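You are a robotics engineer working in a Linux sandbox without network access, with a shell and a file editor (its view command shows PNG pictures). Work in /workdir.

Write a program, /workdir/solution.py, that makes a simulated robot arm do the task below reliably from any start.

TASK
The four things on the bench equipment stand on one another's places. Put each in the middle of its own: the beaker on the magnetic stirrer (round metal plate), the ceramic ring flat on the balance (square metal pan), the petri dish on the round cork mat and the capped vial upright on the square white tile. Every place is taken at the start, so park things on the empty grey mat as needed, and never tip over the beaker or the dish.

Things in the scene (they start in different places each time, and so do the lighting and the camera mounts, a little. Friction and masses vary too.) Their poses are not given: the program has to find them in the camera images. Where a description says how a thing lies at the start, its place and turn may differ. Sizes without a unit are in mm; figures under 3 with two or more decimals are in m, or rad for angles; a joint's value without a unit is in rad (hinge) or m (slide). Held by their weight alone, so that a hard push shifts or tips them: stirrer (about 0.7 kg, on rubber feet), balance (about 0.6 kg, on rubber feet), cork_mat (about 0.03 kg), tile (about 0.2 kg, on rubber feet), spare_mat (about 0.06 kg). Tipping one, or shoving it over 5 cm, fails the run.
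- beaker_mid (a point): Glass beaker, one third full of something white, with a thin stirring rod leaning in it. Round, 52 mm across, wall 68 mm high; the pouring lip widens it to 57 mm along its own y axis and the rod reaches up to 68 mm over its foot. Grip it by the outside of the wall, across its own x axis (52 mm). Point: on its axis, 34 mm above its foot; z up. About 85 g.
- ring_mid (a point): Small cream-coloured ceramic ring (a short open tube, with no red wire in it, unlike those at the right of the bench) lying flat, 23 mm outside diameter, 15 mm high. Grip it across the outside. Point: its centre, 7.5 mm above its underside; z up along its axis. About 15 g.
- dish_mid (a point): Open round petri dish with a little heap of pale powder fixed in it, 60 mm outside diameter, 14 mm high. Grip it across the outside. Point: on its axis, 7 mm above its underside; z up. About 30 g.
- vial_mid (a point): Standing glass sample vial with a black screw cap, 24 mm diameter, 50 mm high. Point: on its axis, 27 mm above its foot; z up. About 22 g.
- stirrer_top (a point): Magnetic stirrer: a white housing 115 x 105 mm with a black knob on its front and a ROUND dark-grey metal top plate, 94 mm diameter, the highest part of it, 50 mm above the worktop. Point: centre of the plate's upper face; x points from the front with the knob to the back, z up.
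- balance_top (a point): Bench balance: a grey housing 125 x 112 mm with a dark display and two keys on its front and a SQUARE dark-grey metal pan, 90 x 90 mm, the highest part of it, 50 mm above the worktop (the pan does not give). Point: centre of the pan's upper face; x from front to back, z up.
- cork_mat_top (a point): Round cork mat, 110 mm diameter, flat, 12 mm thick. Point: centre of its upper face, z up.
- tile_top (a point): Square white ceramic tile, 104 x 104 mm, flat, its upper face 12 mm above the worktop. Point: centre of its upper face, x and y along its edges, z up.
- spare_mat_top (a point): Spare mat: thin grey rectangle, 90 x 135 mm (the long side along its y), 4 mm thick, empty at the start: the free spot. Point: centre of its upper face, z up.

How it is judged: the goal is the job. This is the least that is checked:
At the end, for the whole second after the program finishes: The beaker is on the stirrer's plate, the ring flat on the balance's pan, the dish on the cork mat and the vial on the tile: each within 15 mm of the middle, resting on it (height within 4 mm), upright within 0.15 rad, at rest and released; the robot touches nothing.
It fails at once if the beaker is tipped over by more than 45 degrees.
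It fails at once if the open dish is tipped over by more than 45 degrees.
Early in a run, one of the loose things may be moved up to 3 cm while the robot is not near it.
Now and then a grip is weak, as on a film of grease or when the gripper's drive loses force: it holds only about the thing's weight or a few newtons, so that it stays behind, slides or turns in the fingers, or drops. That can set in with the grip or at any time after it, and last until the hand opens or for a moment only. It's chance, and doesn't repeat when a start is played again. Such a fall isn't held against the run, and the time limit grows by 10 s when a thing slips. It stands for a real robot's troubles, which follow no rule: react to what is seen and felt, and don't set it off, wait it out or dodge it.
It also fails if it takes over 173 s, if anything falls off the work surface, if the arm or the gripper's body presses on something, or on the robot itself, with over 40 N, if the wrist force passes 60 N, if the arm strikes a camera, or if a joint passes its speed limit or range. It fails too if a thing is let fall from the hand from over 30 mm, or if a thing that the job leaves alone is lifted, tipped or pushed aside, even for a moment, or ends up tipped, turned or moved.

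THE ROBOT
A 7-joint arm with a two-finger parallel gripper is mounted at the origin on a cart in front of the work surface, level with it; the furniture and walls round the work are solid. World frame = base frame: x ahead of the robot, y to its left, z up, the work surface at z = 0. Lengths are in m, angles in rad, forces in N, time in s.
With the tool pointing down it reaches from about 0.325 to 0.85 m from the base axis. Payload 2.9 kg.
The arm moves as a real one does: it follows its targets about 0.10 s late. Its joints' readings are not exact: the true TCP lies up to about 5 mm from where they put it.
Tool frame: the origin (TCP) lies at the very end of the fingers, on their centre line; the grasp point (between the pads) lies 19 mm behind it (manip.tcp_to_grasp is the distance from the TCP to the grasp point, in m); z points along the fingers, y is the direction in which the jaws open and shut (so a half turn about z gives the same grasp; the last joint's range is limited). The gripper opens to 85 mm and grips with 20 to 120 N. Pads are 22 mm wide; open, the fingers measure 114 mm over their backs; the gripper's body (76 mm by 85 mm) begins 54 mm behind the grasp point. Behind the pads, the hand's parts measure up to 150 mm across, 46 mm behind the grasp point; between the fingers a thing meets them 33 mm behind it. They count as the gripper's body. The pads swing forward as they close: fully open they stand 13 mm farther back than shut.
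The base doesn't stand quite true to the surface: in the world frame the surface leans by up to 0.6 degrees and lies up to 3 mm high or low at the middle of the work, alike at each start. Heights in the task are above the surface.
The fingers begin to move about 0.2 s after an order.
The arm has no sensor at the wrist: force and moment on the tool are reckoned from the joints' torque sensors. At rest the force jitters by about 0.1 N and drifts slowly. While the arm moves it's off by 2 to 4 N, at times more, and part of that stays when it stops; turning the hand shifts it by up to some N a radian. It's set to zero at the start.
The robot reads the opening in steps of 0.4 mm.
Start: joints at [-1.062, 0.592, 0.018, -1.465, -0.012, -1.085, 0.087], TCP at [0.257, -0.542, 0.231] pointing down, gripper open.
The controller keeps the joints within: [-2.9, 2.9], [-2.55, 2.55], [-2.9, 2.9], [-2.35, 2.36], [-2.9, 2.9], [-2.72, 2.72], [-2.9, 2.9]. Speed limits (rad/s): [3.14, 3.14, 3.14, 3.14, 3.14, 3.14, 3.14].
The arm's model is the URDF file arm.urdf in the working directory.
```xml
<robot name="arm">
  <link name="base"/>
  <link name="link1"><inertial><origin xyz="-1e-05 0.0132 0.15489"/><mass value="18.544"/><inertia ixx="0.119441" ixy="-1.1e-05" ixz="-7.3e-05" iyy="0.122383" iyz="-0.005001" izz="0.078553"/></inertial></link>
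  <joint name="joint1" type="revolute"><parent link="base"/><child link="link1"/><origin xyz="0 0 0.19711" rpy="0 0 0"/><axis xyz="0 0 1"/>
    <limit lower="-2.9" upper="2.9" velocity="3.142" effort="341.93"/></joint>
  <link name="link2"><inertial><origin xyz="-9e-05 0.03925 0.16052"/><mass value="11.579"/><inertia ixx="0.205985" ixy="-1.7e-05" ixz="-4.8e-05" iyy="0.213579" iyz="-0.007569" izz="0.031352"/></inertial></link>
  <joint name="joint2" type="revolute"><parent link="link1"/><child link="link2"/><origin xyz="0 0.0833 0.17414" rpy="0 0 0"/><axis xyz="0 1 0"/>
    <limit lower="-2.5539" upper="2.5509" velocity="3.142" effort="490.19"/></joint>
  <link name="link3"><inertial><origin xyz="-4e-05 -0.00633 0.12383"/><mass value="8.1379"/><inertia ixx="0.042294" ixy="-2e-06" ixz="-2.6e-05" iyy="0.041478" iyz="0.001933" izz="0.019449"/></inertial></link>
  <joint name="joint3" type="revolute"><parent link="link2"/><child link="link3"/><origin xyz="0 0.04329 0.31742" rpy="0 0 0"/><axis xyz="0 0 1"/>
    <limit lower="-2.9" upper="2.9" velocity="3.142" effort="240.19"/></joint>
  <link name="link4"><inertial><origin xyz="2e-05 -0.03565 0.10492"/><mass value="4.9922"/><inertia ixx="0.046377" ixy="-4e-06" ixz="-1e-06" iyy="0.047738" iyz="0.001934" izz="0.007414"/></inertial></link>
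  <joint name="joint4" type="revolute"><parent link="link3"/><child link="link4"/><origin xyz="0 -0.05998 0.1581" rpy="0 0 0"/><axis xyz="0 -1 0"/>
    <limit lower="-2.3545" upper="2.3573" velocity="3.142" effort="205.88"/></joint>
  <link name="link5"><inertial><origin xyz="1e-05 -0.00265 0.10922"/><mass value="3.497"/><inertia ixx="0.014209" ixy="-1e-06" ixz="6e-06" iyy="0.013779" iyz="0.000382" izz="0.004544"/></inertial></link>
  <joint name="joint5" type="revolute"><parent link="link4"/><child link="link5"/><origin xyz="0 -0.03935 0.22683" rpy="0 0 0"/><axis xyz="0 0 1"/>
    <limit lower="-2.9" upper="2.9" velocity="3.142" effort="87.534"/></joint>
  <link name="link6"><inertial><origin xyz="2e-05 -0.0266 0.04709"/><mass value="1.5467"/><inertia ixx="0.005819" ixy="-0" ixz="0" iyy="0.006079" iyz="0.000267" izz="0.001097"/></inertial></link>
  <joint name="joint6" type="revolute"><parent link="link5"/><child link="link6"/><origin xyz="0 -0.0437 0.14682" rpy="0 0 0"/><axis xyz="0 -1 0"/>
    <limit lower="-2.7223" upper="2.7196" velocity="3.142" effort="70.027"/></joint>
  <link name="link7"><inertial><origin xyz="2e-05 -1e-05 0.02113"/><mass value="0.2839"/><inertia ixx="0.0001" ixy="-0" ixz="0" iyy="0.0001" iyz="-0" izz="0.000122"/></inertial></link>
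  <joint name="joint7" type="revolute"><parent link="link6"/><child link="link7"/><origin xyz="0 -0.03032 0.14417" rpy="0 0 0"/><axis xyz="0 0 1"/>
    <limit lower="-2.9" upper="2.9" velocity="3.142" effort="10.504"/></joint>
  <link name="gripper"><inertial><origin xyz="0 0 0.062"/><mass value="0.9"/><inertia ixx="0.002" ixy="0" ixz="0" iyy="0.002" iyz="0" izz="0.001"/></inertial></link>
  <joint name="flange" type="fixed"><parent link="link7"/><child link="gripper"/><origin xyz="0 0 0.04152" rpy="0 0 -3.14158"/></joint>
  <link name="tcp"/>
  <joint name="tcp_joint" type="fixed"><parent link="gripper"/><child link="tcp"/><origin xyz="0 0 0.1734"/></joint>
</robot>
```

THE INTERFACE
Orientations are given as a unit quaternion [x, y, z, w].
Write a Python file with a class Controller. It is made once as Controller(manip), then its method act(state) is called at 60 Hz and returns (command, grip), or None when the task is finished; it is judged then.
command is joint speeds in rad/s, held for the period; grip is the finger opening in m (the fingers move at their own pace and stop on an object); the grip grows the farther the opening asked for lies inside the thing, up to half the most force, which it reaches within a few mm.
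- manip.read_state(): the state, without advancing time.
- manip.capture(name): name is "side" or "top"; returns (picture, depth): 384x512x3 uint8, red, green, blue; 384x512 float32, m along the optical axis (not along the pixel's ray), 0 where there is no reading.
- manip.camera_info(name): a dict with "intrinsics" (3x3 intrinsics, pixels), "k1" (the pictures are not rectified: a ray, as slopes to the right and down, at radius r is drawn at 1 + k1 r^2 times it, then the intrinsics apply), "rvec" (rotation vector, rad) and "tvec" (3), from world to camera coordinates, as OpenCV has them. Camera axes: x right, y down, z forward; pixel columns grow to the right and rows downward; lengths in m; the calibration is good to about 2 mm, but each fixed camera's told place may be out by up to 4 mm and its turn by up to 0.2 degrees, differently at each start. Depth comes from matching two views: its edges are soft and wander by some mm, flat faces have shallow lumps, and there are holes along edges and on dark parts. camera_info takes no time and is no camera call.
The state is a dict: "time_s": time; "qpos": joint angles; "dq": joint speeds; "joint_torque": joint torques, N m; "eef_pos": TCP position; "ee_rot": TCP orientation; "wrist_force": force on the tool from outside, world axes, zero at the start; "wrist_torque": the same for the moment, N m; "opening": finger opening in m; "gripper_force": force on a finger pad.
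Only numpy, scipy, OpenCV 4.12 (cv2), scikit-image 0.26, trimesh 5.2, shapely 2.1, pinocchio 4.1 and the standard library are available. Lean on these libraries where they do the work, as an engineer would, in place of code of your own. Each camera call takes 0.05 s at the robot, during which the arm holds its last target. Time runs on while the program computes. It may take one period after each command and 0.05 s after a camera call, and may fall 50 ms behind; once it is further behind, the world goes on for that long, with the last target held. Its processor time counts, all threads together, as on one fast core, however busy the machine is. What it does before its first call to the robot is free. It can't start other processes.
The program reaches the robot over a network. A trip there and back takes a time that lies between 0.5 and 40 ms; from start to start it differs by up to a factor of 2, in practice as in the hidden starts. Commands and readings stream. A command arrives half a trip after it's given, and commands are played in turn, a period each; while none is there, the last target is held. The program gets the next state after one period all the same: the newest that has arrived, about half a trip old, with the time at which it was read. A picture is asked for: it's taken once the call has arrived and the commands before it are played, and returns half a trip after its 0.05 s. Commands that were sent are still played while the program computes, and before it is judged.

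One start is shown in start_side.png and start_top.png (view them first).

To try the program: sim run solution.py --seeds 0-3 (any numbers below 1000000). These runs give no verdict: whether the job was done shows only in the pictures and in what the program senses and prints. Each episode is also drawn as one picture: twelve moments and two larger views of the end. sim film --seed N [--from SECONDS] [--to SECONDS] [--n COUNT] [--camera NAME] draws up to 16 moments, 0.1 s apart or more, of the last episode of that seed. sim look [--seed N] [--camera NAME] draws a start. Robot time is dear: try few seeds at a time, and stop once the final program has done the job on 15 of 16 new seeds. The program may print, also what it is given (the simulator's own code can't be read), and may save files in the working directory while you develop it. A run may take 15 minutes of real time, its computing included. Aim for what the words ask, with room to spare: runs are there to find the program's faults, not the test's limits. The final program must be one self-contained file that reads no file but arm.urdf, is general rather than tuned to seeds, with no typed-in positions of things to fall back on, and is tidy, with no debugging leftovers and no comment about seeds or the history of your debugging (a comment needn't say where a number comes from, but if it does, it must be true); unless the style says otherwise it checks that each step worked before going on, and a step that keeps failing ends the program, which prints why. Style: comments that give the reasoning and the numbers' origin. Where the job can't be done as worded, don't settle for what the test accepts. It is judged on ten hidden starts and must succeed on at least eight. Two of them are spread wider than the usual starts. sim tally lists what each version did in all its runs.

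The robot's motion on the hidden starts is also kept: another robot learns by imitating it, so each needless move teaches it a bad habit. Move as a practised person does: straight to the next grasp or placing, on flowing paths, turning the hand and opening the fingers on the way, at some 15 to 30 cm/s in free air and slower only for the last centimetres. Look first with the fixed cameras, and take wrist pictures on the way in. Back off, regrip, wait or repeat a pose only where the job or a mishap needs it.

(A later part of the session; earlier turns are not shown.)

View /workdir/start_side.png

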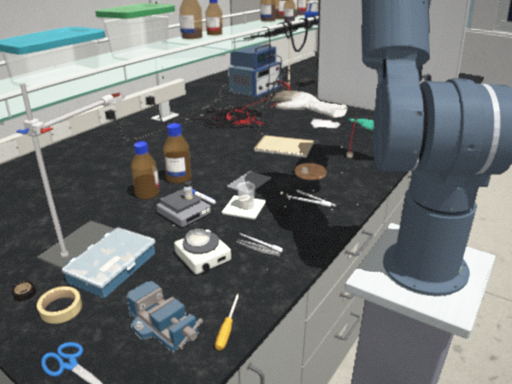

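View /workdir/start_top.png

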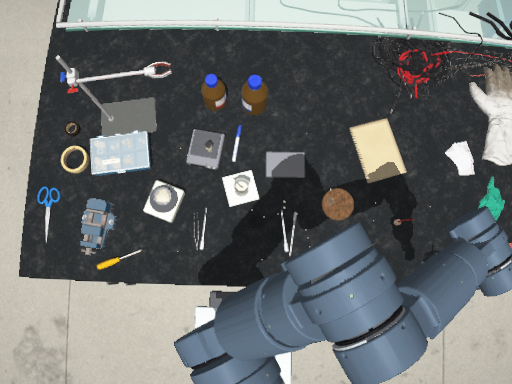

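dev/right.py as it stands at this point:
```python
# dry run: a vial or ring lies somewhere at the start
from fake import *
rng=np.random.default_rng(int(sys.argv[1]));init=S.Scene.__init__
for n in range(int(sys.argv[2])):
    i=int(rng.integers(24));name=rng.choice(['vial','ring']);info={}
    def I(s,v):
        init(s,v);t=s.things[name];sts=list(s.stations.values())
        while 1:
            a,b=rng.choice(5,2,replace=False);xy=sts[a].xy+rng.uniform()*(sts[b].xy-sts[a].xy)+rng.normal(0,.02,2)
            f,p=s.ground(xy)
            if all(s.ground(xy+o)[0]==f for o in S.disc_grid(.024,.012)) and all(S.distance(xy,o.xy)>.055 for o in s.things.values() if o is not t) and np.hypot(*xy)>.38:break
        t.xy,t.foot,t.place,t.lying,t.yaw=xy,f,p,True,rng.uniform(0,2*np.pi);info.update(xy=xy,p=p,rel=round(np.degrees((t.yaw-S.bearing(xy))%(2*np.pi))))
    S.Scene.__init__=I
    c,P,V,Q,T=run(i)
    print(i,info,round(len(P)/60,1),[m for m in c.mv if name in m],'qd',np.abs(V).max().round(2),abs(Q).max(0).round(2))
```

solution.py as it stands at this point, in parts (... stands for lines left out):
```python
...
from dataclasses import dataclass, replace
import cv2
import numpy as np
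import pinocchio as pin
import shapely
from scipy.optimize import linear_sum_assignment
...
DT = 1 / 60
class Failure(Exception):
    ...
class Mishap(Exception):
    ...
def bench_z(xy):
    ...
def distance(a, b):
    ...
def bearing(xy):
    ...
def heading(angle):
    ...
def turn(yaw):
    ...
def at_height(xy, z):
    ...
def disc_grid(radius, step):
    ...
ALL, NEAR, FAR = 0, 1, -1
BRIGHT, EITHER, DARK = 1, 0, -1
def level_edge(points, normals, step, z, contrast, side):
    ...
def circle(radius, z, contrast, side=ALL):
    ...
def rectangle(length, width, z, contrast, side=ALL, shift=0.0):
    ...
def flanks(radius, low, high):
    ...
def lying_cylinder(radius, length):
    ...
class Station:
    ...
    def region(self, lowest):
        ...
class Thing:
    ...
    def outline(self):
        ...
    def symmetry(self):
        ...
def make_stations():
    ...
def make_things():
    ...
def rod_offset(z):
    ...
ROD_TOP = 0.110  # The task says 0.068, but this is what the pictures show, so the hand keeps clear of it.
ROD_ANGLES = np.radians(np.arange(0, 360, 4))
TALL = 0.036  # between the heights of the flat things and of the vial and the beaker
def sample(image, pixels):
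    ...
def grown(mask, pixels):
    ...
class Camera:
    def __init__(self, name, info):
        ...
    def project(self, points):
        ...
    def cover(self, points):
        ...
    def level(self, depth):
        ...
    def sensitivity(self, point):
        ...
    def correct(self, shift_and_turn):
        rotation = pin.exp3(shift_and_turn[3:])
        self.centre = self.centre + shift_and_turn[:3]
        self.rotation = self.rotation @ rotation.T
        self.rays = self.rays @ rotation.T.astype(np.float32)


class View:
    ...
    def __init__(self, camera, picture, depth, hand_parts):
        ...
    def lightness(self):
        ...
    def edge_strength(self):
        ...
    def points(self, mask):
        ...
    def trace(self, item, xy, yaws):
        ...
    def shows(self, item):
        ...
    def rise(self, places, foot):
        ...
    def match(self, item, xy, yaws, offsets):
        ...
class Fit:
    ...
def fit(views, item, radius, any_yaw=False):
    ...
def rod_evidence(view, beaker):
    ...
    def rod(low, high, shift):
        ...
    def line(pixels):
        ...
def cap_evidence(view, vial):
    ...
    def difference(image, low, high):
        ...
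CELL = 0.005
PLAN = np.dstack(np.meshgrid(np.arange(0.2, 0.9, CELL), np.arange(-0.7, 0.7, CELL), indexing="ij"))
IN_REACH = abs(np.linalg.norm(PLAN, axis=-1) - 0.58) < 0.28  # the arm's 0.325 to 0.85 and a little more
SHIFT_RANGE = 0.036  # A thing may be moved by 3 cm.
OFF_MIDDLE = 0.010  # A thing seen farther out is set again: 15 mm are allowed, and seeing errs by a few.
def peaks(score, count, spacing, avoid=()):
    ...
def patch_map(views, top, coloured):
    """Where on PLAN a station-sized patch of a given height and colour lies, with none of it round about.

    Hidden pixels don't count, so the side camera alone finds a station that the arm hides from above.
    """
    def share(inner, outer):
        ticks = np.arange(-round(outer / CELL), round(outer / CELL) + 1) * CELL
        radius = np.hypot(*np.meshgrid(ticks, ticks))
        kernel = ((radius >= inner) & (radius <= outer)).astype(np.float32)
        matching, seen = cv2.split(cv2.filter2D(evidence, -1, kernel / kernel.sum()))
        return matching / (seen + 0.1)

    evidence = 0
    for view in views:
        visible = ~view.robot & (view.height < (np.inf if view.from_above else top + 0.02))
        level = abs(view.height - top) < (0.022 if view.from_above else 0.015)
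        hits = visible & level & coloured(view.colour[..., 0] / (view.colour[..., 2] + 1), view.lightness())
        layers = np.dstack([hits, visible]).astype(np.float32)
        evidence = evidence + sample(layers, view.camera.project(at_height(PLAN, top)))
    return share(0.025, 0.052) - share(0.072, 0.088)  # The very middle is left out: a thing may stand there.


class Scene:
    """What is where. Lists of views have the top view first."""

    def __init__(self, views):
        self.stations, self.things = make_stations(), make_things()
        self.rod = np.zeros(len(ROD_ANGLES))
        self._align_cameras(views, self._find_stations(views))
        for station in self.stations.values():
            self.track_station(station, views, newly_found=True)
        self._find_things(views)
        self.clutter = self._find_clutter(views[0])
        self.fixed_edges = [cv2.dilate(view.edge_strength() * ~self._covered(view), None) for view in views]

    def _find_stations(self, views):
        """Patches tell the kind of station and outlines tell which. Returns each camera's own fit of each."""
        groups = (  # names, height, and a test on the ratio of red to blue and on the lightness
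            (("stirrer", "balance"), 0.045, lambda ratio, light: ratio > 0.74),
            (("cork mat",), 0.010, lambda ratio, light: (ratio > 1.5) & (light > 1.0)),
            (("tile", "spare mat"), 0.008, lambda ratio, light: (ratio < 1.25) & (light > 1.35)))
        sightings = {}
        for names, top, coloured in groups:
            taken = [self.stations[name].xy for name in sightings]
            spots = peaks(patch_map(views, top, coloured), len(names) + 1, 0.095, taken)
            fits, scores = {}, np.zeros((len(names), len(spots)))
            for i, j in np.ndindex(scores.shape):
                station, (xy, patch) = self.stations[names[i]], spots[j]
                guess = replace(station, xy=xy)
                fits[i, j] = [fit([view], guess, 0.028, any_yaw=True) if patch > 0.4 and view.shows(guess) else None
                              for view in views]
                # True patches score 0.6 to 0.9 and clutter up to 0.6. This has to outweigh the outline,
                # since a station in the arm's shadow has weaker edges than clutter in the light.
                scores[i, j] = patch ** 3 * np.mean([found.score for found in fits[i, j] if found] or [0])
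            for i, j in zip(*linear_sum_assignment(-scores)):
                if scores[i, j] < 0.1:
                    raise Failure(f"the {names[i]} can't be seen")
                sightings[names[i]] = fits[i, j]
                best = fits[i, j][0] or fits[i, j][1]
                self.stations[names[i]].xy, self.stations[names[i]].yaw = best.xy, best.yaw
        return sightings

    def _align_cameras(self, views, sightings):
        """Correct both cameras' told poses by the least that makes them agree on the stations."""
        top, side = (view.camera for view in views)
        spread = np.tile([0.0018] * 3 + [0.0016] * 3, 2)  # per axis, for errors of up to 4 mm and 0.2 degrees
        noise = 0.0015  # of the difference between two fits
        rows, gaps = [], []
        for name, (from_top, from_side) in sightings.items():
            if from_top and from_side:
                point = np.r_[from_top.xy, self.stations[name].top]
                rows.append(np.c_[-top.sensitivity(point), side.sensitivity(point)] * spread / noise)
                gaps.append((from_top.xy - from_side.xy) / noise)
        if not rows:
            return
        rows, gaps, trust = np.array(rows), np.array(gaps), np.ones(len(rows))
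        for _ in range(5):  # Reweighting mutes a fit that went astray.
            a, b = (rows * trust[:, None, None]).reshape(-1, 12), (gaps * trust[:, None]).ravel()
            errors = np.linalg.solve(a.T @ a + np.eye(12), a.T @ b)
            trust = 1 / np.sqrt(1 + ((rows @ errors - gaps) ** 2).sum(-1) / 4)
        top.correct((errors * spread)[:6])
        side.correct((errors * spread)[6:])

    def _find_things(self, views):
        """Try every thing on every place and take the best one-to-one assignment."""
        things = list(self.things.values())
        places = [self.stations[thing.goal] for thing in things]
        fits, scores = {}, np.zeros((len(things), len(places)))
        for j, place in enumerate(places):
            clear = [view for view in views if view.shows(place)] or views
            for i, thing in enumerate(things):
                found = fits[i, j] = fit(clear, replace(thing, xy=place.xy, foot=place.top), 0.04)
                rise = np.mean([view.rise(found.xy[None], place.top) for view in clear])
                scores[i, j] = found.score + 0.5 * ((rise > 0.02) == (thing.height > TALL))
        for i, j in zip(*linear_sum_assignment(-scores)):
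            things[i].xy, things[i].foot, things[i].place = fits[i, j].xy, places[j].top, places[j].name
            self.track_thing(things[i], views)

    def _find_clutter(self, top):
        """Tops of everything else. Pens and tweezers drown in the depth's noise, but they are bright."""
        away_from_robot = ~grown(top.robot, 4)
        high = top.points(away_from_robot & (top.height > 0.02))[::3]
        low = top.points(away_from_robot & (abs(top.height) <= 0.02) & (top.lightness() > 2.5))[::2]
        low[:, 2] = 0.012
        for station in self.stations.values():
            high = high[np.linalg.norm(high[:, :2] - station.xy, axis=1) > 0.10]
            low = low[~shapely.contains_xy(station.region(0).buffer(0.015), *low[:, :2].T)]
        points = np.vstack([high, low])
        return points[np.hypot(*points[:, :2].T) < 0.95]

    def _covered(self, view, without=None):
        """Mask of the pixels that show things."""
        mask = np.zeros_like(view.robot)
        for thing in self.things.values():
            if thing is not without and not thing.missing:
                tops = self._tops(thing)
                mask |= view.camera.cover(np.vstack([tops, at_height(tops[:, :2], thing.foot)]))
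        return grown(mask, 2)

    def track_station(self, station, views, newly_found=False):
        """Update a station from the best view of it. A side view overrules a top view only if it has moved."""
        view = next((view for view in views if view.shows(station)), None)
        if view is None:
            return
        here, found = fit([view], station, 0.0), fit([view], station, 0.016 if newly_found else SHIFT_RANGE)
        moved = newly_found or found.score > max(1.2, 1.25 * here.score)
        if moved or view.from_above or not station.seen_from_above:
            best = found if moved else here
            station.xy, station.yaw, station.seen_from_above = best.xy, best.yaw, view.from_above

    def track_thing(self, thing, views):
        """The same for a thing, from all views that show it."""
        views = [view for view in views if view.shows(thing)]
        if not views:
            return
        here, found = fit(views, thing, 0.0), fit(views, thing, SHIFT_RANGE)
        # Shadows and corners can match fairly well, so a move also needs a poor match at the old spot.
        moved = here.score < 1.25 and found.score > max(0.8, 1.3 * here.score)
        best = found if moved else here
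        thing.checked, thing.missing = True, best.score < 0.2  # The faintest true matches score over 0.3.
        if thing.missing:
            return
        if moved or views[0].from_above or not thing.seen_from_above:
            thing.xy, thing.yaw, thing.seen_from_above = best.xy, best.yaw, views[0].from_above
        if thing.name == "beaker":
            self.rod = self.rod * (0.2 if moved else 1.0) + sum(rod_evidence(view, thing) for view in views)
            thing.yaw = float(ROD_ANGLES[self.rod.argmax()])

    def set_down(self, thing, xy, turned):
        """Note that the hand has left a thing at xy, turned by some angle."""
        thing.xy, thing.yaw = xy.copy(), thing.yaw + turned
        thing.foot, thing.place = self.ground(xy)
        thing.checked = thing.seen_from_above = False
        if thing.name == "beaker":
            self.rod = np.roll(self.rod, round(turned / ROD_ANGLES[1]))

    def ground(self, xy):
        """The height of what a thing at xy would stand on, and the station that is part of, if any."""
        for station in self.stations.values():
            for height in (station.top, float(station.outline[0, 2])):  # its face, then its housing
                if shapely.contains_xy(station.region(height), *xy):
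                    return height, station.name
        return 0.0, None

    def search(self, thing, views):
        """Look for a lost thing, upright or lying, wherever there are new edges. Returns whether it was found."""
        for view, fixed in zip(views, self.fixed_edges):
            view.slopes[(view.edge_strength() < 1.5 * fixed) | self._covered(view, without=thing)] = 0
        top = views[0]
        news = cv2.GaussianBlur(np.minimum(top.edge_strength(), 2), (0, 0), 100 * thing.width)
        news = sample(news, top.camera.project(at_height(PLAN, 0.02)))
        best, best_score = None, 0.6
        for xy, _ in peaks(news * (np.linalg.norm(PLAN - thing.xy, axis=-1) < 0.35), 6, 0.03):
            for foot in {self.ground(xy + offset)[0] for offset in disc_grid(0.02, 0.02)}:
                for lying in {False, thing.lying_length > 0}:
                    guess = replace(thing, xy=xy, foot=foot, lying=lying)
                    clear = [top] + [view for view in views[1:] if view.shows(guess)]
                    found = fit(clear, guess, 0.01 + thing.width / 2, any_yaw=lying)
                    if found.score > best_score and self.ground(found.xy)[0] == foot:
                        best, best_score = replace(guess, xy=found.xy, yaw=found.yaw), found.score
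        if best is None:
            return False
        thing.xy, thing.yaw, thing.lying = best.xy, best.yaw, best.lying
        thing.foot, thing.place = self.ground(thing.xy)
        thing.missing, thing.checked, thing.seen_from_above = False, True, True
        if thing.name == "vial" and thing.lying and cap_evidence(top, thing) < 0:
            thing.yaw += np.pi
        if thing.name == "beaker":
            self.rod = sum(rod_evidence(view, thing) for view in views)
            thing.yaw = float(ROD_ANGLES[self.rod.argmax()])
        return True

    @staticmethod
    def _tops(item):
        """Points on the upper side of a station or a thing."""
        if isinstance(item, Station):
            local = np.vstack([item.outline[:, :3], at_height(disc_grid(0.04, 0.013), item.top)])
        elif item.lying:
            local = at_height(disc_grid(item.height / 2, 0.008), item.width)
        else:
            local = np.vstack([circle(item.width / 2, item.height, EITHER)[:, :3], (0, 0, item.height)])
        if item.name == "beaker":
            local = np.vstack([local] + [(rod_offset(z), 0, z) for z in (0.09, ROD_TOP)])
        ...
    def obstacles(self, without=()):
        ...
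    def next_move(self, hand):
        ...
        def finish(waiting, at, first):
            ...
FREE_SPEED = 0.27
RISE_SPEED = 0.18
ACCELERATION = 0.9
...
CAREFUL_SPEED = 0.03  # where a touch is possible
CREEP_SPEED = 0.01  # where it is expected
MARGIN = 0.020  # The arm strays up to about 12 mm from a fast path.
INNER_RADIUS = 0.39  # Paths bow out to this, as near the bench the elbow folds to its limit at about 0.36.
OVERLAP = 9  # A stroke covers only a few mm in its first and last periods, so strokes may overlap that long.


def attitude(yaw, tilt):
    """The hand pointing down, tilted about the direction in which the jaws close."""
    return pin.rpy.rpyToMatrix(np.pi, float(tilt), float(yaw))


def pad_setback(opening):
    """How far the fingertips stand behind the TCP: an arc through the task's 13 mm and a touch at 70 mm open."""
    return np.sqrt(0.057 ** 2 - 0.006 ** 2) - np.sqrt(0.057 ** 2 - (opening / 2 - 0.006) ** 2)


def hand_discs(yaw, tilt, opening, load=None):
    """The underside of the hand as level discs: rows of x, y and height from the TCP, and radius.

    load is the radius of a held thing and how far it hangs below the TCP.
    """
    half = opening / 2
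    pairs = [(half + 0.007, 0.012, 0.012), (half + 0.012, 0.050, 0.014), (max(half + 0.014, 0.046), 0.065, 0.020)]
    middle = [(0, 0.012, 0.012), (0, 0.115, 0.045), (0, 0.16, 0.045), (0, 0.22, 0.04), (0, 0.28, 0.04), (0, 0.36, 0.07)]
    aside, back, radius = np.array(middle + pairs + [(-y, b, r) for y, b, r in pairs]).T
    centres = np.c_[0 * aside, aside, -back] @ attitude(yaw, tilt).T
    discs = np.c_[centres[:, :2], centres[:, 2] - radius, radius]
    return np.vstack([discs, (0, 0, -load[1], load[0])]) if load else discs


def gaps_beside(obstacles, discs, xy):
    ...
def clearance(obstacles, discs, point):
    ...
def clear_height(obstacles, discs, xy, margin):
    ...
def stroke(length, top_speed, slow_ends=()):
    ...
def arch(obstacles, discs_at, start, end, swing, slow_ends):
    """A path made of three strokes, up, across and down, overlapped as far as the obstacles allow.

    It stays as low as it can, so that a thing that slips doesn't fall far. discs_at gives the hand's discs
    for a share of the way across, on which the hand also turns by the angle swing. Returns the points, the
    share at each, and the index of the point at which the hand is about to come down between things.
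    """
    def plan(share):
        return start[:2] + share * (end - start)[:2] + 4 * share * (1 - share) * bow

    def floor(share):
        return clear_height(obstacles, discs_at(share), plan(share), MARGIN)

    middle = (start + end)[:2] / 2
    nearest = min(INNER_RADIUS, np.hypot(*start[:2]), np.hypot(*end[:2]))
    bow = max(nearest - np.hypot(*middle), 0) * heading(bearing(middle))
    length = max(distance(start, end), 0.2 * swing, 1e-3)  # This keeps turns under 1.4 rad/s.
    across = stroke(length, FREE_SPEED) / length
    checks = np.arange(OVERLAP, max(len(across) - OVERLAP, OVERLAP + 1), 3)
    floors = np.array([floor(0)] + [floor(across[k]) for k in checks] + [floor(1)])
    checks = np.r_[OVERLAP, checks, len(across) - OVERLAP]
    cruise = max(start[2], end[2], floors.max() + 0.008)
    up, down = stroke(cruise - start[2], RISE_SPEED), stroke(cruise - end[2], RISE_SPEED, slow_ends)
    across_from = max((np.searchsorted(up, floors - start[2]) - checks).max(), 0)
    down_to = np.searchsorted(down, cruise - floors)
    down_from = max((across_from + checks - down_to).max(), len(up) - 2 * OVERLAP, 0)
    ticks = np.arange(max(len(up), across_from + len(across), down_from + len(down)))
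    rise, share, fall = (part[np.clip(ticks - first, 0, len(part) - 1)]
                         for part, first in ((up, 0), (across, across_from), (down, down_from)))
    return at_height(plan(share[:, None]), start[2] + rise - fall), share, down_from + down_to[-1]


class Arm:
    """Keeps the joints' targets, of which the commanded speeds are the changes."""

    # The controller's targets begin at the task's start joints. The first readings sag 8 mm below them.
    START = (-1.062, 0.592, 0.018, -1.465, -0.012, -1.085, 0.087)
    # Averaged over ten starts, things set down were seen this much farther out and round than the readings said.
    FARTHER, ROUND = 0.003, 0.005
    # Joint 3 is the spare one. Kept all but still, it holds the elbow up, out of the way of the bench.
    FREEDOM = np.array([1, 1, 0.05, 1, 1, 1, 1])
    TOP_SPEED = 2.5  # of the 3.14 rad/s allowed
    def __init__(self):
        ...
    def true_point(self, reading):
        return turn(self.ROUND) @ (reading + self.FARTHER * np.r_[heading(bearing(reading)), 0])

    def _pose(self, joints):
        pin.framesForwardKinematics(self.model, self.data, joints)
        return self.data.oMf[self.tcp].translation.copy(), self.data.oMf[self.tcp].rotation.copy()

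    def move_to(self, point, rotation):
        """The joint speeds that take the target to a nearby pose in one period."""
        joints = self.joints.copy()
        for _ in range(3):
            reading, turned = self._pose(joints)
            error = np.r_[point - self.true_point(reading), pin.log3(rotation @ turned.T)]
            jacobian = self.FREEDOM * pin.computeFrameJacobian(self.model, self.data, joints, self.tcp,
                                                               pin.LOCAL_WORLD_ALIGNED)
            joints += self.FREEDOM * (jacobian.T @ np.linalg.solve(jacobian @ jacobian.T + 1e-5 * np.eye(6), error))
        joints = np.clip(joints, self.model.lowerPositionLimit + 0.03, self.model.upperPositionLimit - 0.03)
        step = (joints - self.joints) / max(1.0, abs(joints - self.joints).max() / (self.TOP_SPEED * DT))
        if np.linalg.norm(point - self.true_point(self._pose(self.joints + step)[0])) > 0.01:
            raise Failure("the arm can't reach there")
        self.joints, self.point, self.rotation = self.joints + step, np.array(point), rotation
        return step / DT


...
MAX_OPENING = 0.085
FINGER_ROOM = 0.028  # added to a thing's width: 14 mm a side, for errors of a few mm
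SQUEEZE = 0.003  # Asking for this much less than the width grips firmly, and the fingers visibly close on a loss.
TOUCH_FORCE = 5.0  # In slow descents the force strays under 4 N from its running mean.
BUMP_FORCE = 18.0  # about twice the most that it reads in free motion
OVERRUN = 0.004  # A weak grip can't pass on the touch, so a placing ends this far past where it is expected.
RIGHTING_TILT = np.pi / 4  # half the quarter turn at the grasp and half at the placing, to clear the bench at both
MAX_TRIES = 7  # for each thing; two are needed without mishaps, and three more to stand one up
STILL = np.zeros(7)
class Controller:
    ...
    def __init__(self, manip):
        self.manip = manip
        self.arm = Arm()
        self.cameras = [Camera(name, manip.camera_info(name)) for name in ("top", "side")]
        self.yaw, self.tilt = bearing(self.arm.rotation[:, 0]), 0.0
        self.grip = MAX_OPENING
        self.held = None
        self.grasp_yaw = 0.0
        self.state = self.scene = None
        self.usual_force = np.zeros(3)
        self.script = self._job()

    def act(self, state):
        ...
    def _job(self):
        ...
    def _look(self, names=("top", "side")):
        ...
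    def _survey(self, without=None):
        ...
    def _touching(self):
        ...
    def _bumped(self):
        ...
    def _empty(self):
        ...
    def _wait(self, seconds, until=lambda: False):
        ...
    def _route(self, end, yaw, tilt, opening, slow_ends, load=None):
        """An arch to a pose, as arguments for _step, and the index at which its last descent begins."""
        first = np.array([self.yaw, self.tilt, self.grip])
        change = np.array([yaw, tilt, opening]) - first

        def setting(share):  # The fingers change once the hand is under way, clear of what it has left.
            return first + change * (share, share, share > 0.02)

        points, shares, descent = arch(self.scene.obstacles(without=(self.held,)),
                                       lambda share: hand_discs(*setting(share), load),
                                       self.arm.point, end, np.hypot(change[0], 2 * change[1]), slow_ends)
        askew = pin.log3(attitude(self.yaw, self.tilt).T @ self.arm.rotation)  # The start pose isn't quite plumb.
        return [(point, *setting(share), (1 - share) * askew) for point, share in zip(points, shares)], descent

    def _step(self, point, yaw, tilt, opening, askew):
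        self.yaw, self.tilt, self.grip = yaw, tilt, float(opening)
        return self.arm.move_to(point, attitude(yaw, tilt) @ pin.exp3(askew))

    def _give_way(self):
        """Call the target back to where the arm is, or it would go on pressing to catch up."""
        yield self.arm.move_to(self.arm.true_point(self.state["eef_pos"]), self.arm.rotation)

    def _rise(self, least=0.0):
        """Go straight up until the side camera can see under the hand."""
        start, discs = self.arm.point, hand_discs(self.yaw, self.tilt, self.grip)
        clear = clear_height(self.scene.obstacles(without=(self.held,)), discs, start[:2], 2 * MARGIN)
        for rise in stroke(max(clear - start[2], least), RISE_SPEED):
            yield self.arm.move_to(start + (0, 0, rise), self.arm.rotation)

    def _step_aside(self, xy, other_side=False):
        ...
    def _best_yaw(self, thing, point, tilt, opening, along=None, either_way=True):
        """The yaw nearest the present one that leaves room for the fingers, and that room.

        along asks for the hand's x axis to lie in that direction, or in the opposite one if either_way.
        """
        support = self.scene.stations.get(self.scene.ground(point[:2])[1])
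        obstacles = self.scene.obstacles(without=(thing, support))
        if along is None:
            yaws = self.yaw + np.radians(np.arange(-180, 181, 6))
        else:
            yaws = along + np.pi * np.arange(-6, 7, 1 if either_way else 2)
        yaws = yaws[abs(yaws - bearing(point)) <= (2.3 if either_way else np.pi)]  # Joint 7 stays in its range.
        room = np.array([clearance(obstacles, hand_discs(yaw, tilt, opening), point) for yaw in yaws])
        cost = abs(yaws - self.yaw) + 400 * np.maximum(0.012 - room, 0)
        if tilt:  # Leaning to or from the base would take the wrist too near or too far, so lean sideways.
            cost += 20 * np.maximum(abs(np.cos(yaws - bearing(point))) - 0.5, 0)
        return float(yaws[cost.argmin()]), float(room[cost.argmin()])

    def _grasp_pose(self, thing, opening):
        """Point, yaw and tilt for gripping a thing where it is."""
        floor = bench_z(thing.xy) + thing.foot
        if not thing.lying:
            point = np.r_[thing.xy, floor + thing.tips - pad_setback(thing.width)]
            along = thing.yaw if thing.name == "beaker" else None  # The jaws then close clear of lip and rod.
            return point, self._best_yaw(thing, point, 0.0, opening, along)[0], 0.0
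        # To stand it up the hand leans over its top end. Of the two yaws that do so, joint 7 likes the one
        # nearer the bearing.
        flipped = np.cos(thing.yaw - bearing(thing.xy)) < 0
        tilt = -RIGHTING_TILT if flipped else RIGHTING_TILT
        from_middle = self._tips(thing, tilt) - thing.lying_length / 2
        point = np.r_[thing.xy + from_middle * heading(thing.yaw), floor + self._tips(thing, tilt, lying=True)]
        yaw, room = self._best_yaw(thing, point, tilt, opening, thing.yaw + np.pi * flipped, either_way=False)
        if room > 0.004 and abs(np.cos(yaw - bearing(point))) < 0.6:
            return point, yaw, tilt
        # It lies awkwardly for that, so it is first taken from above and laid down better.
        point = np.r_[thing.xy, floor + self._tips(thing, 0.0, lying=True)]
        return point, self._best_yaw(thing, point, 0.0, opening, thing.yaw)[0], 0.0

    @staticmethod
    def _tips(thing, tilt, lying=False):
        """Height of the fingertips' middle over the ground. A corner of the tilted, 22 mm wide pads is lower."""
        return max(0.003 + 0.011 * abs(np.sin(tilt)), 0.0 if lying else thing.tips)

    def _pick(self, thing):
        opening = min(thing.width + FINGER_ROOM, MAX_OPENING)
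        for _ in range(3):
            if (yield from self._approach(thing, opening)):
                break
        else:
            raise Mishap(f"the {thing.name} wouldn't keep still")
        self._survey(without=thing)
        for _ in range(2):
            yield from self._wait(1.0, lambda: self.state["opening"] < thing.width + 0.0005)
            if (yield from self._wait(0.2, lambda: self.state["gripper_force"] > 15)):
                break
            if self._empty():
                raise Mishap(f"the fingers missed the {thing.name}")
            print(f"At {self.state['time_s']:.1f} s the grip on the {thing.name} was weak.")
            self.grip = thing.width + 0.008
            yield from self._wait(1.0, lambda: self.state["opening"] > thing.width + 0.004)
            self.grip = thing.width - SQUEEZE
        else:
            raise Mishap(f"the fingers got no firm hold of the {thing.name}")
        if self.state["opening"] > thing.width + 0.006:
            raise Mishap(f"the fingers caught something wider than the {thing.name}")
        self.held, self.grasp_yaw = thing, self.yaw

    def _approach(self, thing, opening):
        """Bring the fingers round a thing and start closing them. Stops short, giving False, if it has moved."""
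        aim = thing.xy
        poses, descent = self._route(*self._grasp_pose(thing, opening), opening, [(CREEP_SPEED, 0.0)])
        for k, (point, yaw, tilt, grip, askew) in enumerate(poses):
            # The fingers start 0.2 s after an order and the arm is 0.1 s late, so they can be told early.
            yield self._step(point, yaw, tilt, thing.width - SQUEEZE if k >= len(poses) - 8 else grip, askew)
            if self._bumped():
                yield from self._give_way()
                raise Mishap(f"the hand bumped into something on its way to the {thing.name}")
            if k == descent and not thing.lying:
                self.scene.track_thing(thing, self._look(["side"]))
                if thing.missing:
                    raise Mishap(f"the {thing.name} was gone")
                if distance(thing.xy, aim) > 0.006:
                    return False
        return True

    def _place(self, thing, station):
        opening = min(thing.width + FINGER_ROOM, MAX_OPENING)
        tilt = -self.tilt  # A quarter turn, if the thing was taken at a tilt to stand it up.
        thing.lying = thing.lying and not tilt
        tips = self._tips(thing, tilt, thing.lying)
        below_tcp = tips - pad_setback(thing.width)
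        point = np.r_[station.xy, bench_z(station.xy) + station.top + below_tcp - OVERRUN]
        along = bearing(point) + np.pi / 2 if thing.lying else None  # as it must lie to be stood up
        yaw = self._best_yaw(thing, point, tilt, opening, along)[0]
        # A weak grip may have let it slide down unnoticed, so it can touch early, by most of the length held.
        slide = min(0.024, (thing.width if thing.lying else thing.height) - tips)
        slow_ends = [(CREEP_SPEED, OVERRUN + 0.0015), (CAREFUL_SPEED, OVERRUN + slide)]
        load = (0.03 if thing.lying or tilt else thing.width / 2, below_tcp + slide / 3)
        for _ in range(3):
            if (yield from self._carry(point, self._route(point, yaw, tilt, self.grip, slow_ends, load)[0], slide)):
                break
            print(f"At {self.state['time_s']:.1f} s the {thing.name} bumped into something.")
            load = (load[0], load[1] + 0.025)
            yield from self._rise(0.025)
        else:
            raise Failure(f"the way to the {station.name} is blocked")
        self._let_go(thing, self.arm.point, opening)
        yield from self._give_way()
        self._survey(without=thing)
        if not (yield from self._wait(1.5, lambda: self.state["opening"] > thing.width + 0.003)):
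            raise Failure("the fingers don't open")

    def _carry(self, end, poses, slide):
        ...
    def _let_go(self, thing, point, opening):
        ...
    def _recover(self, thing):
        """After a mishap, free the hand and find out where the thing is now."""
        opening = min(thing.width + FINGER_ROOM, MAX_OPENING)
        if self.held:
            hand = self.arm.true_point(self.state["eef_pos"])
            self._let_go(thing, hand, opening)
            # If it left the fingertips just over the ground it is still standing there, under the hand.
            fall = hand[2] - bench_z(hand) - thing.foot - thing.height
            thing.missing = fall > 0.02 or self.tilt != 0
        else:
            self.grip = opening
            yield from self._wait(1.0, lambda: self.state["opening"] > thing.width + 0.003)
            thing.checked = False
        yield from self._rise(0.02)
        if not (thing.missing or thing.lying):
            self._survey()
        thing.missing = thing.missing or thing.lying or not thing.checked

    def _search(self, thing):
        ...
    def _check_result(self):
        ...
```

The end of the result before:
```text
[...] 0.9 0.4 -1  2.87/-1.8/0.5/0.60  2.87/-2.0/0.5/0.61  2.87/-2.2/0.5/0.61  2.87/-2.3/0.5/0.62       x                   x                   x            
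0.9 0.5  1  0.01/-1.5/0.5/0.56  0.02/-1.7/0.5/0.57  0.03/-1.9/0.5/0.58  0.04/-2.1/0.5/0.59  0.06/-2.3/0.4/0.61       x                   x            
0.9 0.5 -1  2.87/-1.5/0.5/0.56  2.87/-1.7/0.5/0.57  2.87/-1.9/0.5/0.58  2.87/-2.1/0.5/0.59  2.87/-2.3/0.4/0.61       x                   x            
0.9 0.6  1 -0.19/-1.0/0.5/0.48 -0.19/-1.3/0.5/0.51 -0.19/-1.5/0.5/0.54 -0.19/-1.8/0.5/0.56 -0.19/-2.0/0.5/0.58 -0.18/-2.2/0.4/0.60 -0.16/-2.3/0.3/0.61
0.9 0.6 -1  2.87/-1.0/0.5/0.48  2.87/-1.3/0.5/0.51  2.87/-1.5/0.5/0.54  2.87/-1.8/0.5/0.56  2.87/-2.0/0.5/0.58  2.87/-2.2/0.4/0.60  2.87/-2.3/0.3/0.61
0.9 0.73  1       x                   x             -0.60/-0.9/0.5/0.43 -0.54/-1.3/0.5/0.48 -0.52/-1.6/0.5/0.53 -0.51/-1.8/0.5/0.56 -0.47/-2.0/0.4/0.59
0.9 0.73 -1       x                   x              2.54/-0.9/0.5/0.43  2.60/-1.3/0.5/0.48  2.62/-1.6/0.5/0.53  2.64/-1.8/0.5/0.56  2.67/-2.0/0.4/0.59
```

```bash
cd /workdir && python3 - <<'E'
s=open('solution.py').read()
def rep(a,b,n=1):
    global s
    assert s.count(a)==n,(a,s.count(a))
    s=s.replace(a,b)
rep('''def attitude(yaw, tilt):
    """The hand pointing down, tilted about the direction in which the jaws close."""
''','''def attitude(yaw, tilt=0.0):
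    """The hand pointing down, with the wrist tilted towards the hand's x axis."""
''')
rep("def hand_discs(yaw, tilt, opening, load=None):","def hand_discs(rotation, opening, load=None):")
rep("@ attitude(yaw, tilt).T\n    discs","@ rotation.T\n    discs")
rep('''    # Joint 3 is the spare one. Kept all but still, it holds the elbow up, out of the way of the bench.
    FREEDOM = np.array([1, 1, 0.05, 1, 1, 1, 1])
''','''    SOLVED = [0, 1, 3, 4, 5, 6]  # Joint 3 is the spare one.
''')
a=s.index("    def move_to(self, point, rotation):");b=s.index("        joints = np.clip(joints, self.model.lower")
s=s[:a]+'''    def can_lean(self, point, yaw, tilt):
        """Whether the joints allow a tilted hand; the limits come from sweeping the arm's model.

        A wrist leaning in would straighten joint 6, and one leaning out runs out of reach or of joint 7.
        """
        outwards = np.sign(tilt) * np.cos(yaw - bearing(point))
        return -0.25 <= outwards <= min(0.6, (0.78 - np.hypot(*point[:2])) / 0.26)

    def move_to(self, point, rotation):
        """The joint speeds that take the target to a nearby pose in one period."""
        joints = self.joints.copy()
        # The elbow stays up, but swings with a hand that leans sideways, which keeps joint 7 in its range.
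        joints[2] += (rotation - self.rotation)[:2, 2] @ heading(bearing(point) + np.pi / 2)
        for _ in range(3):
            reading, turned = self._pose(joints)
            error = np.r_[point - self.true_point(reading), pin.log3(rotation @ turned.T)]
            jacobian = pin.computeFrameJacobian(self.model, self.data, joints, self.tcp,
                                                pin.LOCAL_WORLD_ALIGNED)[:, self.SOLVED]
            joints[self.SOLVED] += jacobian.T @ np.linalg.solve(jacobian @ jacobian.T + 1e-5 * np.eye(6), error)
'''+s[b:]
rep("        joints[2] += (rotation - self.rotation)[:2, 2] @ heading(bearing(point) + np.pi / 2)\n",
"        joints[2] += self._sideways(point, rotation) - self._sideways(self.point, self.rotation)\n")
rep('''    def can_lean(self, point, yaw, tilt):''','''    @staticmethod
    def _sideways(point, rotation):
        return rotation[:2, 2] @ heading(bearing(point) + np.pi / 2)

    @staticmethod
    def can_lean(point, yaw, tilt):''')
rep('''        self.yaw, self.tilt = bearing(self.arm.rotation[:, 0]), 0.0
''','''        self.yaw = bearing(self.arm.rotation[:, 0])
''')
rep("        self.grasp_yaw = 0.0\n","        self.grasp_yaw = self.grasp_tilt = 0.0\n")
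a=s.index("        first = np.array([self.yaw, self.tilt, self.grip])");b=s.index("    def _give_way(self):")
s=s[:a]+'''        def angles(point, yaw, rotation):  # The lean is blended as the base sees it, so it stays sideways.
            return np.r_[yaw, bearing(point), turn(-bearing(point)) @ pin.log3(rotation @ attitude(yaw).T)]

        def hand(share):  # The fingers change once the hand is under way, clear of what it has left.
            now = first + share * change
            rotation = pin.exp3(turn(now[1]) @ now[2:]) @ attitude(now[0])
            return now[0], rotation, opening if share > 0.02 else self.grip

        first = angles(self.arm.point, self.yaw, self.arm.rotation)
        change = angles(end, yaw, attitude(yaw, tilt)) - first
        points, shares, descent = arch(self.scene.obstacles(without=(self.held,)),
                                       lambda share: hand_discs(*hand(share)[1:], load), self.arm.point, end,
                                       np.linalg.norm(change * (1, 0, 2, 2, 2)), slow_ends)
        return [(point, *hand(share)) for point, share in zip(points, shares)], descent

    def _step(self, point, yaw, rotation, opening):
        self.yaw, self.grip = yaw, opening
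        return self.arm.move_to(point, rotation)

'''+s[b:]
rep("hand_discs(self.yaw, self.tilt, self.grip)","hand_discs(self.arm.rotation, self.grip)")
rep('''        yaws = yaws[abs(yaws - bearing(point)) <= (2.3 if either_way else np.pi)]  # Joint 7 stays in its range.
        room = np.array([clearance(obstacles, hand_discs(yaw, tilt, opening), point) for yaw in yaws])
        cost = abs(yaws - self.yaw) + 400 * np.maximum(0.012 - room, 0)
        if tilt:  # Leaning to or from the base would take the wrist too near or too far, so lean sideways.
            cost += 20 * np.maximum(abs(np.cos(yaws - bearing(point))) - 0.5, 0)
''','''        yaws = [yaw for yaw in yaws if abs(yaw - bearing(point)) <= 2.3  # Joint 7 stays in its range.
                and (not tilt or self.arm.can_lean(point, yaw, tilt))]
        if not yaws:
            return self.yaw, 0.0
        room = np.array([clearance(obstacles, hand_discs(attitude(yaw, tilt), opening), point) for yaw in yaws])
        cost = abs(np.array(yaws) - self.yaw) + 400 * np.maximum(0.012 - room, 0)
''')
a=s.index("        # To stand it up the hand leans over its top end.");b=s.index("        # It lies awkwardly")
s=s[:a]+'''        # To stand it up the hand leans over its top end. Either end of the ring will do.
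        tilt = RIGHTING_TILT
        for top in [thing.yaw] + [thing.yaw + np.pi] * (thing.name == "ring"):
            from_middle = self._tips(thing, tilt) - thing.lying_length / 2
            point = np.r_[thing.xy + from_middle * heading(top), floor + self._tips(thing, tilt, lying=True)]
            yaw, room = self._best_yaw(thing, point, tilt, opening, top, either_way=False)
            if room > 0.004:
                return point, yaw, tilt
'''+s[b:]
rep("        self.held, self.grasp_yaw = thing, self.yaw\n","        self.held = thing\n")
rep('''        poses, descent = self._route(*self._grasp_pose(thing, opening), opening, [(CREEP_SPEED, 0.0)])
        for k, (point, yaw, tilt, grip, askew) in enumerate(poses):''','''        end, self.grasp_yaw, self.grasp_tilt = self._grasp_pose(thing, opening)
        poses, descent = self._route(end, self.grasp_yaw, self.grasp_tilt, opening, [(CREEP_SPEED, 0.0)])
        for k, (*pose, grip) in enumerate(poses):''')
rep("yield self._step(point, yaw, tilt, thing.width - SQUEEZE if k >= len(poses) - 8 else grip, askew)","yield self._step(*pose, thing.width - SQUEEZE if k >= len(poses) - 8 else grip)")
rep("tilt = -self.tilt  #","tilt = -self.grasp_tilt  #")
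rep("self.tilt != 0","self.grasp_tilt != 0")
open('solution.py','w').write(s)
E
grep -n "self.tilt" solution.py; cd dev; sed -i 's/s\.tilt/s.grasp_tilt/g' fake.py; python3 fake.py 6 11 12; python3 right.py 0 60
```

```text
6 41.4 ['dish>spare', 'ring>balan', 'dish>cork ', 'beaker>spare', 'vial>tile', 'beaker>stirr'] vmax 0.32 qd 1.51 [0.016 0.016 0.017 0.576] [1.06 1.02 0.02 2.23 0.05 1.08 1.97]
11 40.6 ['vial>spare', 'beaker>stirr', 'vial>tile', 'dish>spare', 'ring>balan', 'dish>cork '] vmax 0.32 qd 1.06 [0.016 0.017 0.017 0.603] [1.06 1.02 0.02 2.26 0.04 1.11 1.88]
12 42.4 ['beaker>spare', 'vial>tile', 'beaker>stirr', 'dish>spare', 'ring>balan', 'dish>cork '] vmax 0.32 qd 0.91 [0.017 0.017 0.017 0.582] [1.06 1.03 0.02 2.15 0.04 1.11 2.21]
20 {'xy': array([ 0.462, -0.279]), 'p': 'spare mat', 'rel': 94} 34.1 ['ring(L)[45]>balan'] qd 1.28 [1.06 1.43 0.71 2.03 0.32 1.08 2.19]
0 {'xy': array([ 0.637, -0.013]), 'p': None, 'rel': 0} 39.2 ['vial(L)>tile', 'vial(L)[45]>tile'] qd 1.52 [1.06 1.49 0.73 2.06 0.21 1.09 1.94]
16 {'xy': array([ 0.466, -0.201]), 'p': None, 'rel': 72} 38.1 ['ring(L)>balan', 'ring(L)[45]>balan'] qd 1.15 [1.39 1.38 0.73 1.97 0.29 1.08 2.12]
13 {'xy': array([0.684, 0.013]), 'p': None, 'rel': 121} 31.0 ['ring(L)>balan', 'ring(L)[45]>balan'] qd 1.57 [1.06 1.5  0.73 1.74 0.17 1.23 1.85]
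18 {'xy': array([ 0.629, -0.213]), 'p': None, 'rel': 37} 34.4 ['vial(L)>tile', 'vial(L)[45]>tile'] qd 1.27 [1.39 1.45 0.73 1.85 0.24 1.14 2.38]
3 {'xy': array([ 0.658, -0.131]), 'p': 'spare mat', 'rel': 238} 38.2 ['ring(L)>balan', 'ring(L)[45]>balan'] qd 1.44 [1.46 1.35 0.73 2.09 0.31 1.09 2.21]
4 {'xy': array([ 0.541, -0.043]), 'p': None, 'rel': 287} 34.2 ['ring(L)[45]>balan'] qd 1.03 [1.06 1.46 0.69 1.98 0.14 1.19 2.03]
11 {'xy': array([0.455, 0.185]), 'p': None, 'rel': 310} 40.5 ['vial(L)>tile', 'vial(L)[45]>tile'] qd 1.13 [1.06 1.55 0.73 2.26 0.15 1.16 2.27]
19 {'xy': array([ 0.634, -0.132]), 'p': 'spare mat', 'rel': 285} 25.6 ['ring(L)[45]>balan'] qd 1.22 [1.32 1.31 0.7  2.18 0.14 1.34 2.41]
14 {'xy': array([ 0.522, -0.035]), 'p': None, 'rel': 50} 32.4 ['vial(L)>tile', 'vial(L)[45]>tile'] qd 1.52 [1.06 1.45 0.73 2.12 0.27 1.08 1.99]
0 {'xy': array([0.522, 0.1  ]), 'p': None, 'rel': 268} 38.9 ['ring(L)>balan', 'ring(L)[45]>balan'] qd 1.05 [1.06 1.32 0.73 2.06 0.37 1.08 2.33]
9 {'xy': array([ 0.575, -0.022]), 'p': None, 'rel': 295} 31.1 ['vial(L)>tile', 'vial(L)[45]>tile'] qd 1.13 [1.06 1.55 0.73 2.01 0.15 1.18 2.37]
23 {'xy': array([ 0.568, -0.061]), 'p': None, 'rel': 149} 30.5 ['vial(L)>tile', 'vial(L)[45]>tile'] qd 1.37 [1.06 1.46 0.73 2.02 0.26 1.08 1.97]
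3 {'xy': array([ 0.422, -0.388]), 'p': 'cork mat', 'rel': 110} 36.1 ['ring(L)[45]>spare', 'ring>balan'] qd 1.27 [1.42 1.6  0.68 2.09 0.15 1.43 2.36]
8 {'xy': array([0.436, 0.03 ]), 'p': 'tile', 'rel': 166} 37.3 ['ring(L)>spare', 'ring(L)[45]>balan'] qd 1.69 [1.13 1.43 0.73 2.13 0.24 1.5  2.38]
17 {'xy': array([ 0.605, -0.179]), 'p': None, 'rel': 199} 35.3 ['ring(L)>balan', 'ring(L)[45]>balan'] qd 1.25 [1.52 1.41 0.73 2.01 0.25 1.08 2.05]
16 {'xy': array([ 0.603, -0.022]), 'p': None, 'rel': 358} 37.2 ['ring(L)>balan', 'ring(L)[45]>balan'] qd 1.49 [1.39 1.38 0.73 1.97 0.29 1.08 2.12]
13 {'xy': array([ 0.598, -0.186]), 'p': None, 'rel': 234} 30.8 ['ring(L)>balan', 'ring(L)[45]>balan'] qd 1.57 [1.06 1.51 0.73 1.74 0.17 1.23 1.99]
18 {'xy': array([ 0.56 , -0.138]), 'p': 'spare mat', 'rel': 12} 32.0 ['ring(L)>balan', 'ring(L)[45]>balan'] qd 1.64 [1.3  1.38 0.73 1.85 0.28 1.08 2.1 ]
1 {'xy': array([ 0.616, -0.118]), 'p': None, 'rel': 92} 26.6 ['vial(L)[45]>tile'] qd 1.23 [1.06 1.49 0.72 1.98 0.15 1.31 1.98]
18 {'xy': array([ 0.476, -0.004]), 'p': None, 'rel': 1} 33.3 ['vial(L)>tile', 'vial(L)[45]>tile'] qd 1.35 [1.39 1.45 0.73 2.   0.24 1.14 2.38]
10 {'xy': array([ 0.489, -0.077]), 'p': None, 'rel': 190} 40.2 ['ring(L)>balan', 'ring(L)[45]>balan'] qd 1.67 [1.06 1.47 0.73 2.1  0.23 1.16 1.97]
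12 {'xy': array([0.583, 0.09 ]), 'p': None, 'rel': 35} 42.2 ['ring(L)>balan', 'ring(L)[45]>balan'] qd 1.24 [1.06 1.52 0.73 2.16 0.17 1.25 2.16]
11 {'xy': array([ 0.605, -0.075]), 'p': None, 'rel': 300} 39.2 ['vial(L)>tile', 'vial(L)[45]>tile'] qd 1.66 [1.06 1.55 0.73 2.26 0.15 1.16 2.27]
17 {'xy': array([ 0.623, -0.093]), 'p': 'tile', 'rel': 77} 31.8 ['ring(L)[45]>balan'] qd 1.22 [1.36 1.53 0.68 2.01 0.18 1.38 2.1 ]
14 {'xy': array([ 0.545, -0.096]), 'p': None, 'rel': 217} 30.7 ['ring(L)>balan', 'ring(L)[45]>balan'] qd 1.79 [1.45 1.34 0.73 2.12 0.34 1.08 2.1 ]
15 {'xy': array([0.53 , 0.106]), 'p': None, 'rel': 112} 34.0 ['ring(L)[45]>balan'] qd 0.87 [1.06 1.32 0.67 2.12 0.36 1.23 2.44]
3 {'xy': array([ 0.623, -0.065]), 'p': 'spare mat', 'rel': 45} 40.4 ['vial(L)>tile', 'vial(L)[45]>tile'] qd 1.53 [1.06 1.56 0.73 2.06 0.17 1.23 2.15]
0 {'xy': array([ 0.533, -0.187]), 'p': None, 'rel': 264} 34.7 ['ring(L)[45]>balan'] qd 1.11 [1.06 1.47 0.71 2.08 0.5  1.08 2.19]
19 {'xy': array([0.563, 0.182]), 'p': 'cork mat', 'rel': 98} 36.2 ['ring(L)[45]>balan'] qd 1.13 [1.15 1.43 0.72 2.24 0.53 1.08 2.45]
12 {'xy': array([0.705, 0.109]), 'p': None, 'rel': 249} 41.8 ['ring(L)>balan', 'ring(L)[45]>balan'] qd 1.27 [1.06 1.53 0.73 2.16 0.15 1.27 2.21]
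19 {'xy': array([0.567, 0.191]), 'p': 'cork mat', 'rel': 301} 34.6 ['ring(L)[45]>balan'] qd 1.61 [1.71 1.29 0.67 2.28 0.56 1.51 2.36]
8 {'xy': array([0.452, 0.17 ]), 'p': None, 'rel': 187} 39.8 ['ring(L)>balan', 'ring(L)[45]>balan'] qd 1.54 [1.41 1.36 0.73 2.13 0.34 1.08 2.31]
12 {'xy': array([ 0.613, -0.087]), 'p': None, 'rel': 78} 43.8 ['ring(L)>balan', 'ring(L)[45]>balan'] qd 1.13 [1.06 1.52 0.73 2.16 0.17 1.25 2.16]
8 {'xy': array([ 0.428, -0.223]), 'p': None, 'rel': 121} 40.5 ['ring(L)>balan', 'ring(L)[45]>balan'] qd 1.16 [1.41 1.36 0.73 2.13 0.34 1.08 2.31]
12 {'xy': array([0.475, 0.063]), 'p': None, 'rel': 200} 42.2 ['vial(L)>tile', 'vial(L)[45]>tile'] qd 1.66 [1.06 1.56 0.73 2.1  0.15 1.18 2.21]
14 {'xy': array([ 0.469, -0.16 ]), 'p': None, 'rel': 243} 30.9 ['ring(L)>balan', 'ring(L)[45]>balan'] qd 1.77 [1.45 1.34 0.73 2.12 0.34 1.08 2.1 ]
15 {'xy': array([ 0.61 , -0.105]), 'p': None, 'rel': 230} 40.3 ['vial(L)>tile', 'vial(L)[45]>tile'] qd 1.81 [1.06 1.51 0.73 2.12 0.18 1.08 2.36]
21 {'xy': array([0.572, 0.28 ]), 'p': None, 'rel': 289} 32.1 ['vial(L)>tile', 'vial(L)[45]>tile'] qd 0.87 [1.06 1.47 0.73 2.08 0.22 1.08 2.06]
23 {'xy': array([0.495, 0.176]), 'p': None, 'rel': 78} 30.9 ['vial(L)>tile', 'vial(L)[45]>tile'] qd 1.14 [1.06 1.46 0.73 2.02 0.26 1.08 1.97]
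5 {'xy': array([0.497, 0.126]), 'p': None, 'rel': 40} 38.2 ['ring(L)>balan', 'ring(L)[45]>balan'] qd 1.35 [1.06 1.47 0.73 1.97 0.19 1.16 2.21]
22 {'xy': array([ 0.523, -0.283]), 'p': None, 'rel': 109} 41.1 ['vial(L)>tile', 'vial(L)[45]>tile'] qd 1.28 [1.06 1.39 0.73 2.16 0.38 1.08 2.21]
19 {'xy': array([0.508, 0.106]), 'p': None, 'rel': 226} 35.2 ['vial(L)>tile', 'vial(L)[45]>tile'] qd 1.62 [1.08 1.4  0.73 2.18 0.36 1.08 2.15]
10 {'xy': array([ 0.435, -0.059]), 'p': None, 'rel': 330} 38.5 ['vial(L)>tile', 'vial(L)[45]>tile'] qd 1.75 [1.45 1.43 0.73 2.11 0.27 1.08 2.38]
2 {'xy': array([ 0.547, -0.19 ]), 'p': None, 'rel': 62} 30.9 ['vial(L)>tile', 'vial(L)[45]>tile'] qd 1.29 [1.28 1.47 0.73 1.91 0.24 1.14 1.95]
0 {'xy': array([0.425, 0.108]), 'p': None, 'rel': 38} 40.3 ['vial(L)>tile', 'vial(L)[45]>tile'] qd 1.23 [1.06 1.49 0.73 2.11 0.21 1.09 1.94]
1 {'xy': array([0.552, 0.183]), 'p': None, 'rel': 110} 29.2 ['ring(L)[45]>balan'] qd 0.75 [1.06 1.31 0.68 2.02 0.2  1.29 2.09]
10 {'xy': array([0.464, 0.13 ]), 'p': None, 'rel': 64} 38.9 ['ring(L)>balan', 'ring(L)[45]>balan'] qd 1.22 [1.06 1.47 0.73 2.1  0.23 1.16 2.14]
5 {'xy': array([0.528, 0.004]), 'p': 'spare mat', 'rel': 315} 38.6 ['vial(L)>tile', 'vial(L)[45]>tile'] qd 1.05 [1.06 1.51 0.73 1.97 0.18 1.09 2.03]
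20 {'xy': array([ 0.661, -0.032]), 'p': None, 'rel': 173} 39.8 ['ring(L)>balan', 'ring(L)[45]>balan'] qd 1.57 [1.06 1.44 0.73 2.03 0.21 1.1  2.19]
4 {'xy': array([ 0.654, -0.034]), 'p': None, 'rel': 284} 35.6 ['ring(L)[45]>balan'] qd 1.14 [1.06 1.46 0.72 1.98 0.25 1.19 2.14]
7 {'xy': array([ 0.626, -0.161]), 'p': None, 'rel': 113} 36.6 ['vial(L)>tile', 'vial(L)[45]>tile'] qd 1.49 [1.28 1.44 0.73 2.11 0.28 1.08 2.01]
6 {'xy': array([0.673, 0.103]), 'p': None, 'rel': 250} 42.1 ['ring(L)>balan', 'ring(L)[45]>balan'] qd 1.27 [1.06 1.46 0.73 2.23 0.2  1.14 2.02]
23 {'xy': array([0.476, 0.237]), 'p': None, 'rel': 176} 33.0 ['ring(L)>balan', 'ring(L)[45]>balan'] qd 1.12 [1.07 1.42 0.73 2.05 0.24 1.08 2.04]
16 {'xy': array([0.597, 0.211]), 'p': None, 'rel': 43} 39.1 ['ring(L)>balan', 'ring(L)[45]>balan'] qd 1.22 [1.39 1.38 0.73 1.97 0.29 1.08 2.12]
2 {'xy': array([ 0.646, -0.212]), 'p': None, 'rel': 169} 32.3 ['ring(L)>balan', 'ring(L)[45]>balan'] qd 1.12 [1.06 1.48 0.73 1.91 0.19 1.2  1.87]
11 {'xy': array([ 0.485, -0.088]), 'p': None, 'rel': 305} 34.6 ['vial(L)[45]>tile'] qd 1.02 [1.06 1.5  0.68 2.26 0.14 1.33 2.11]
15 {'xy': array([0.451, 0.129]), 'p': None, 'rel': 257} 41.1 ['vial(L)>tile', 'vial(L)[45]>tile'] qd 1.01 [1.06 1.51 0.73 2.12 0.18 1.08 2.2 ]
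23 {'xy': array([ 0.392, -0.153]), 'p': None, 'rel': 300} 29.3 ['ring(L)>balan', 'ring(L)[45]>balan'] qd 0.9 [1.07 1.42 0.73 2.16 0.23 1.08 2.04]
6 {'xy': array([ 0.421, -0.163]), 'p': None, 'rel': 234} 42.9 ['ring(L)>balan', 'ring(L)[45]>balan'] qd 1.27 [1.06 1.46 0.73 2.23 0.2  1.14 2.33]
```

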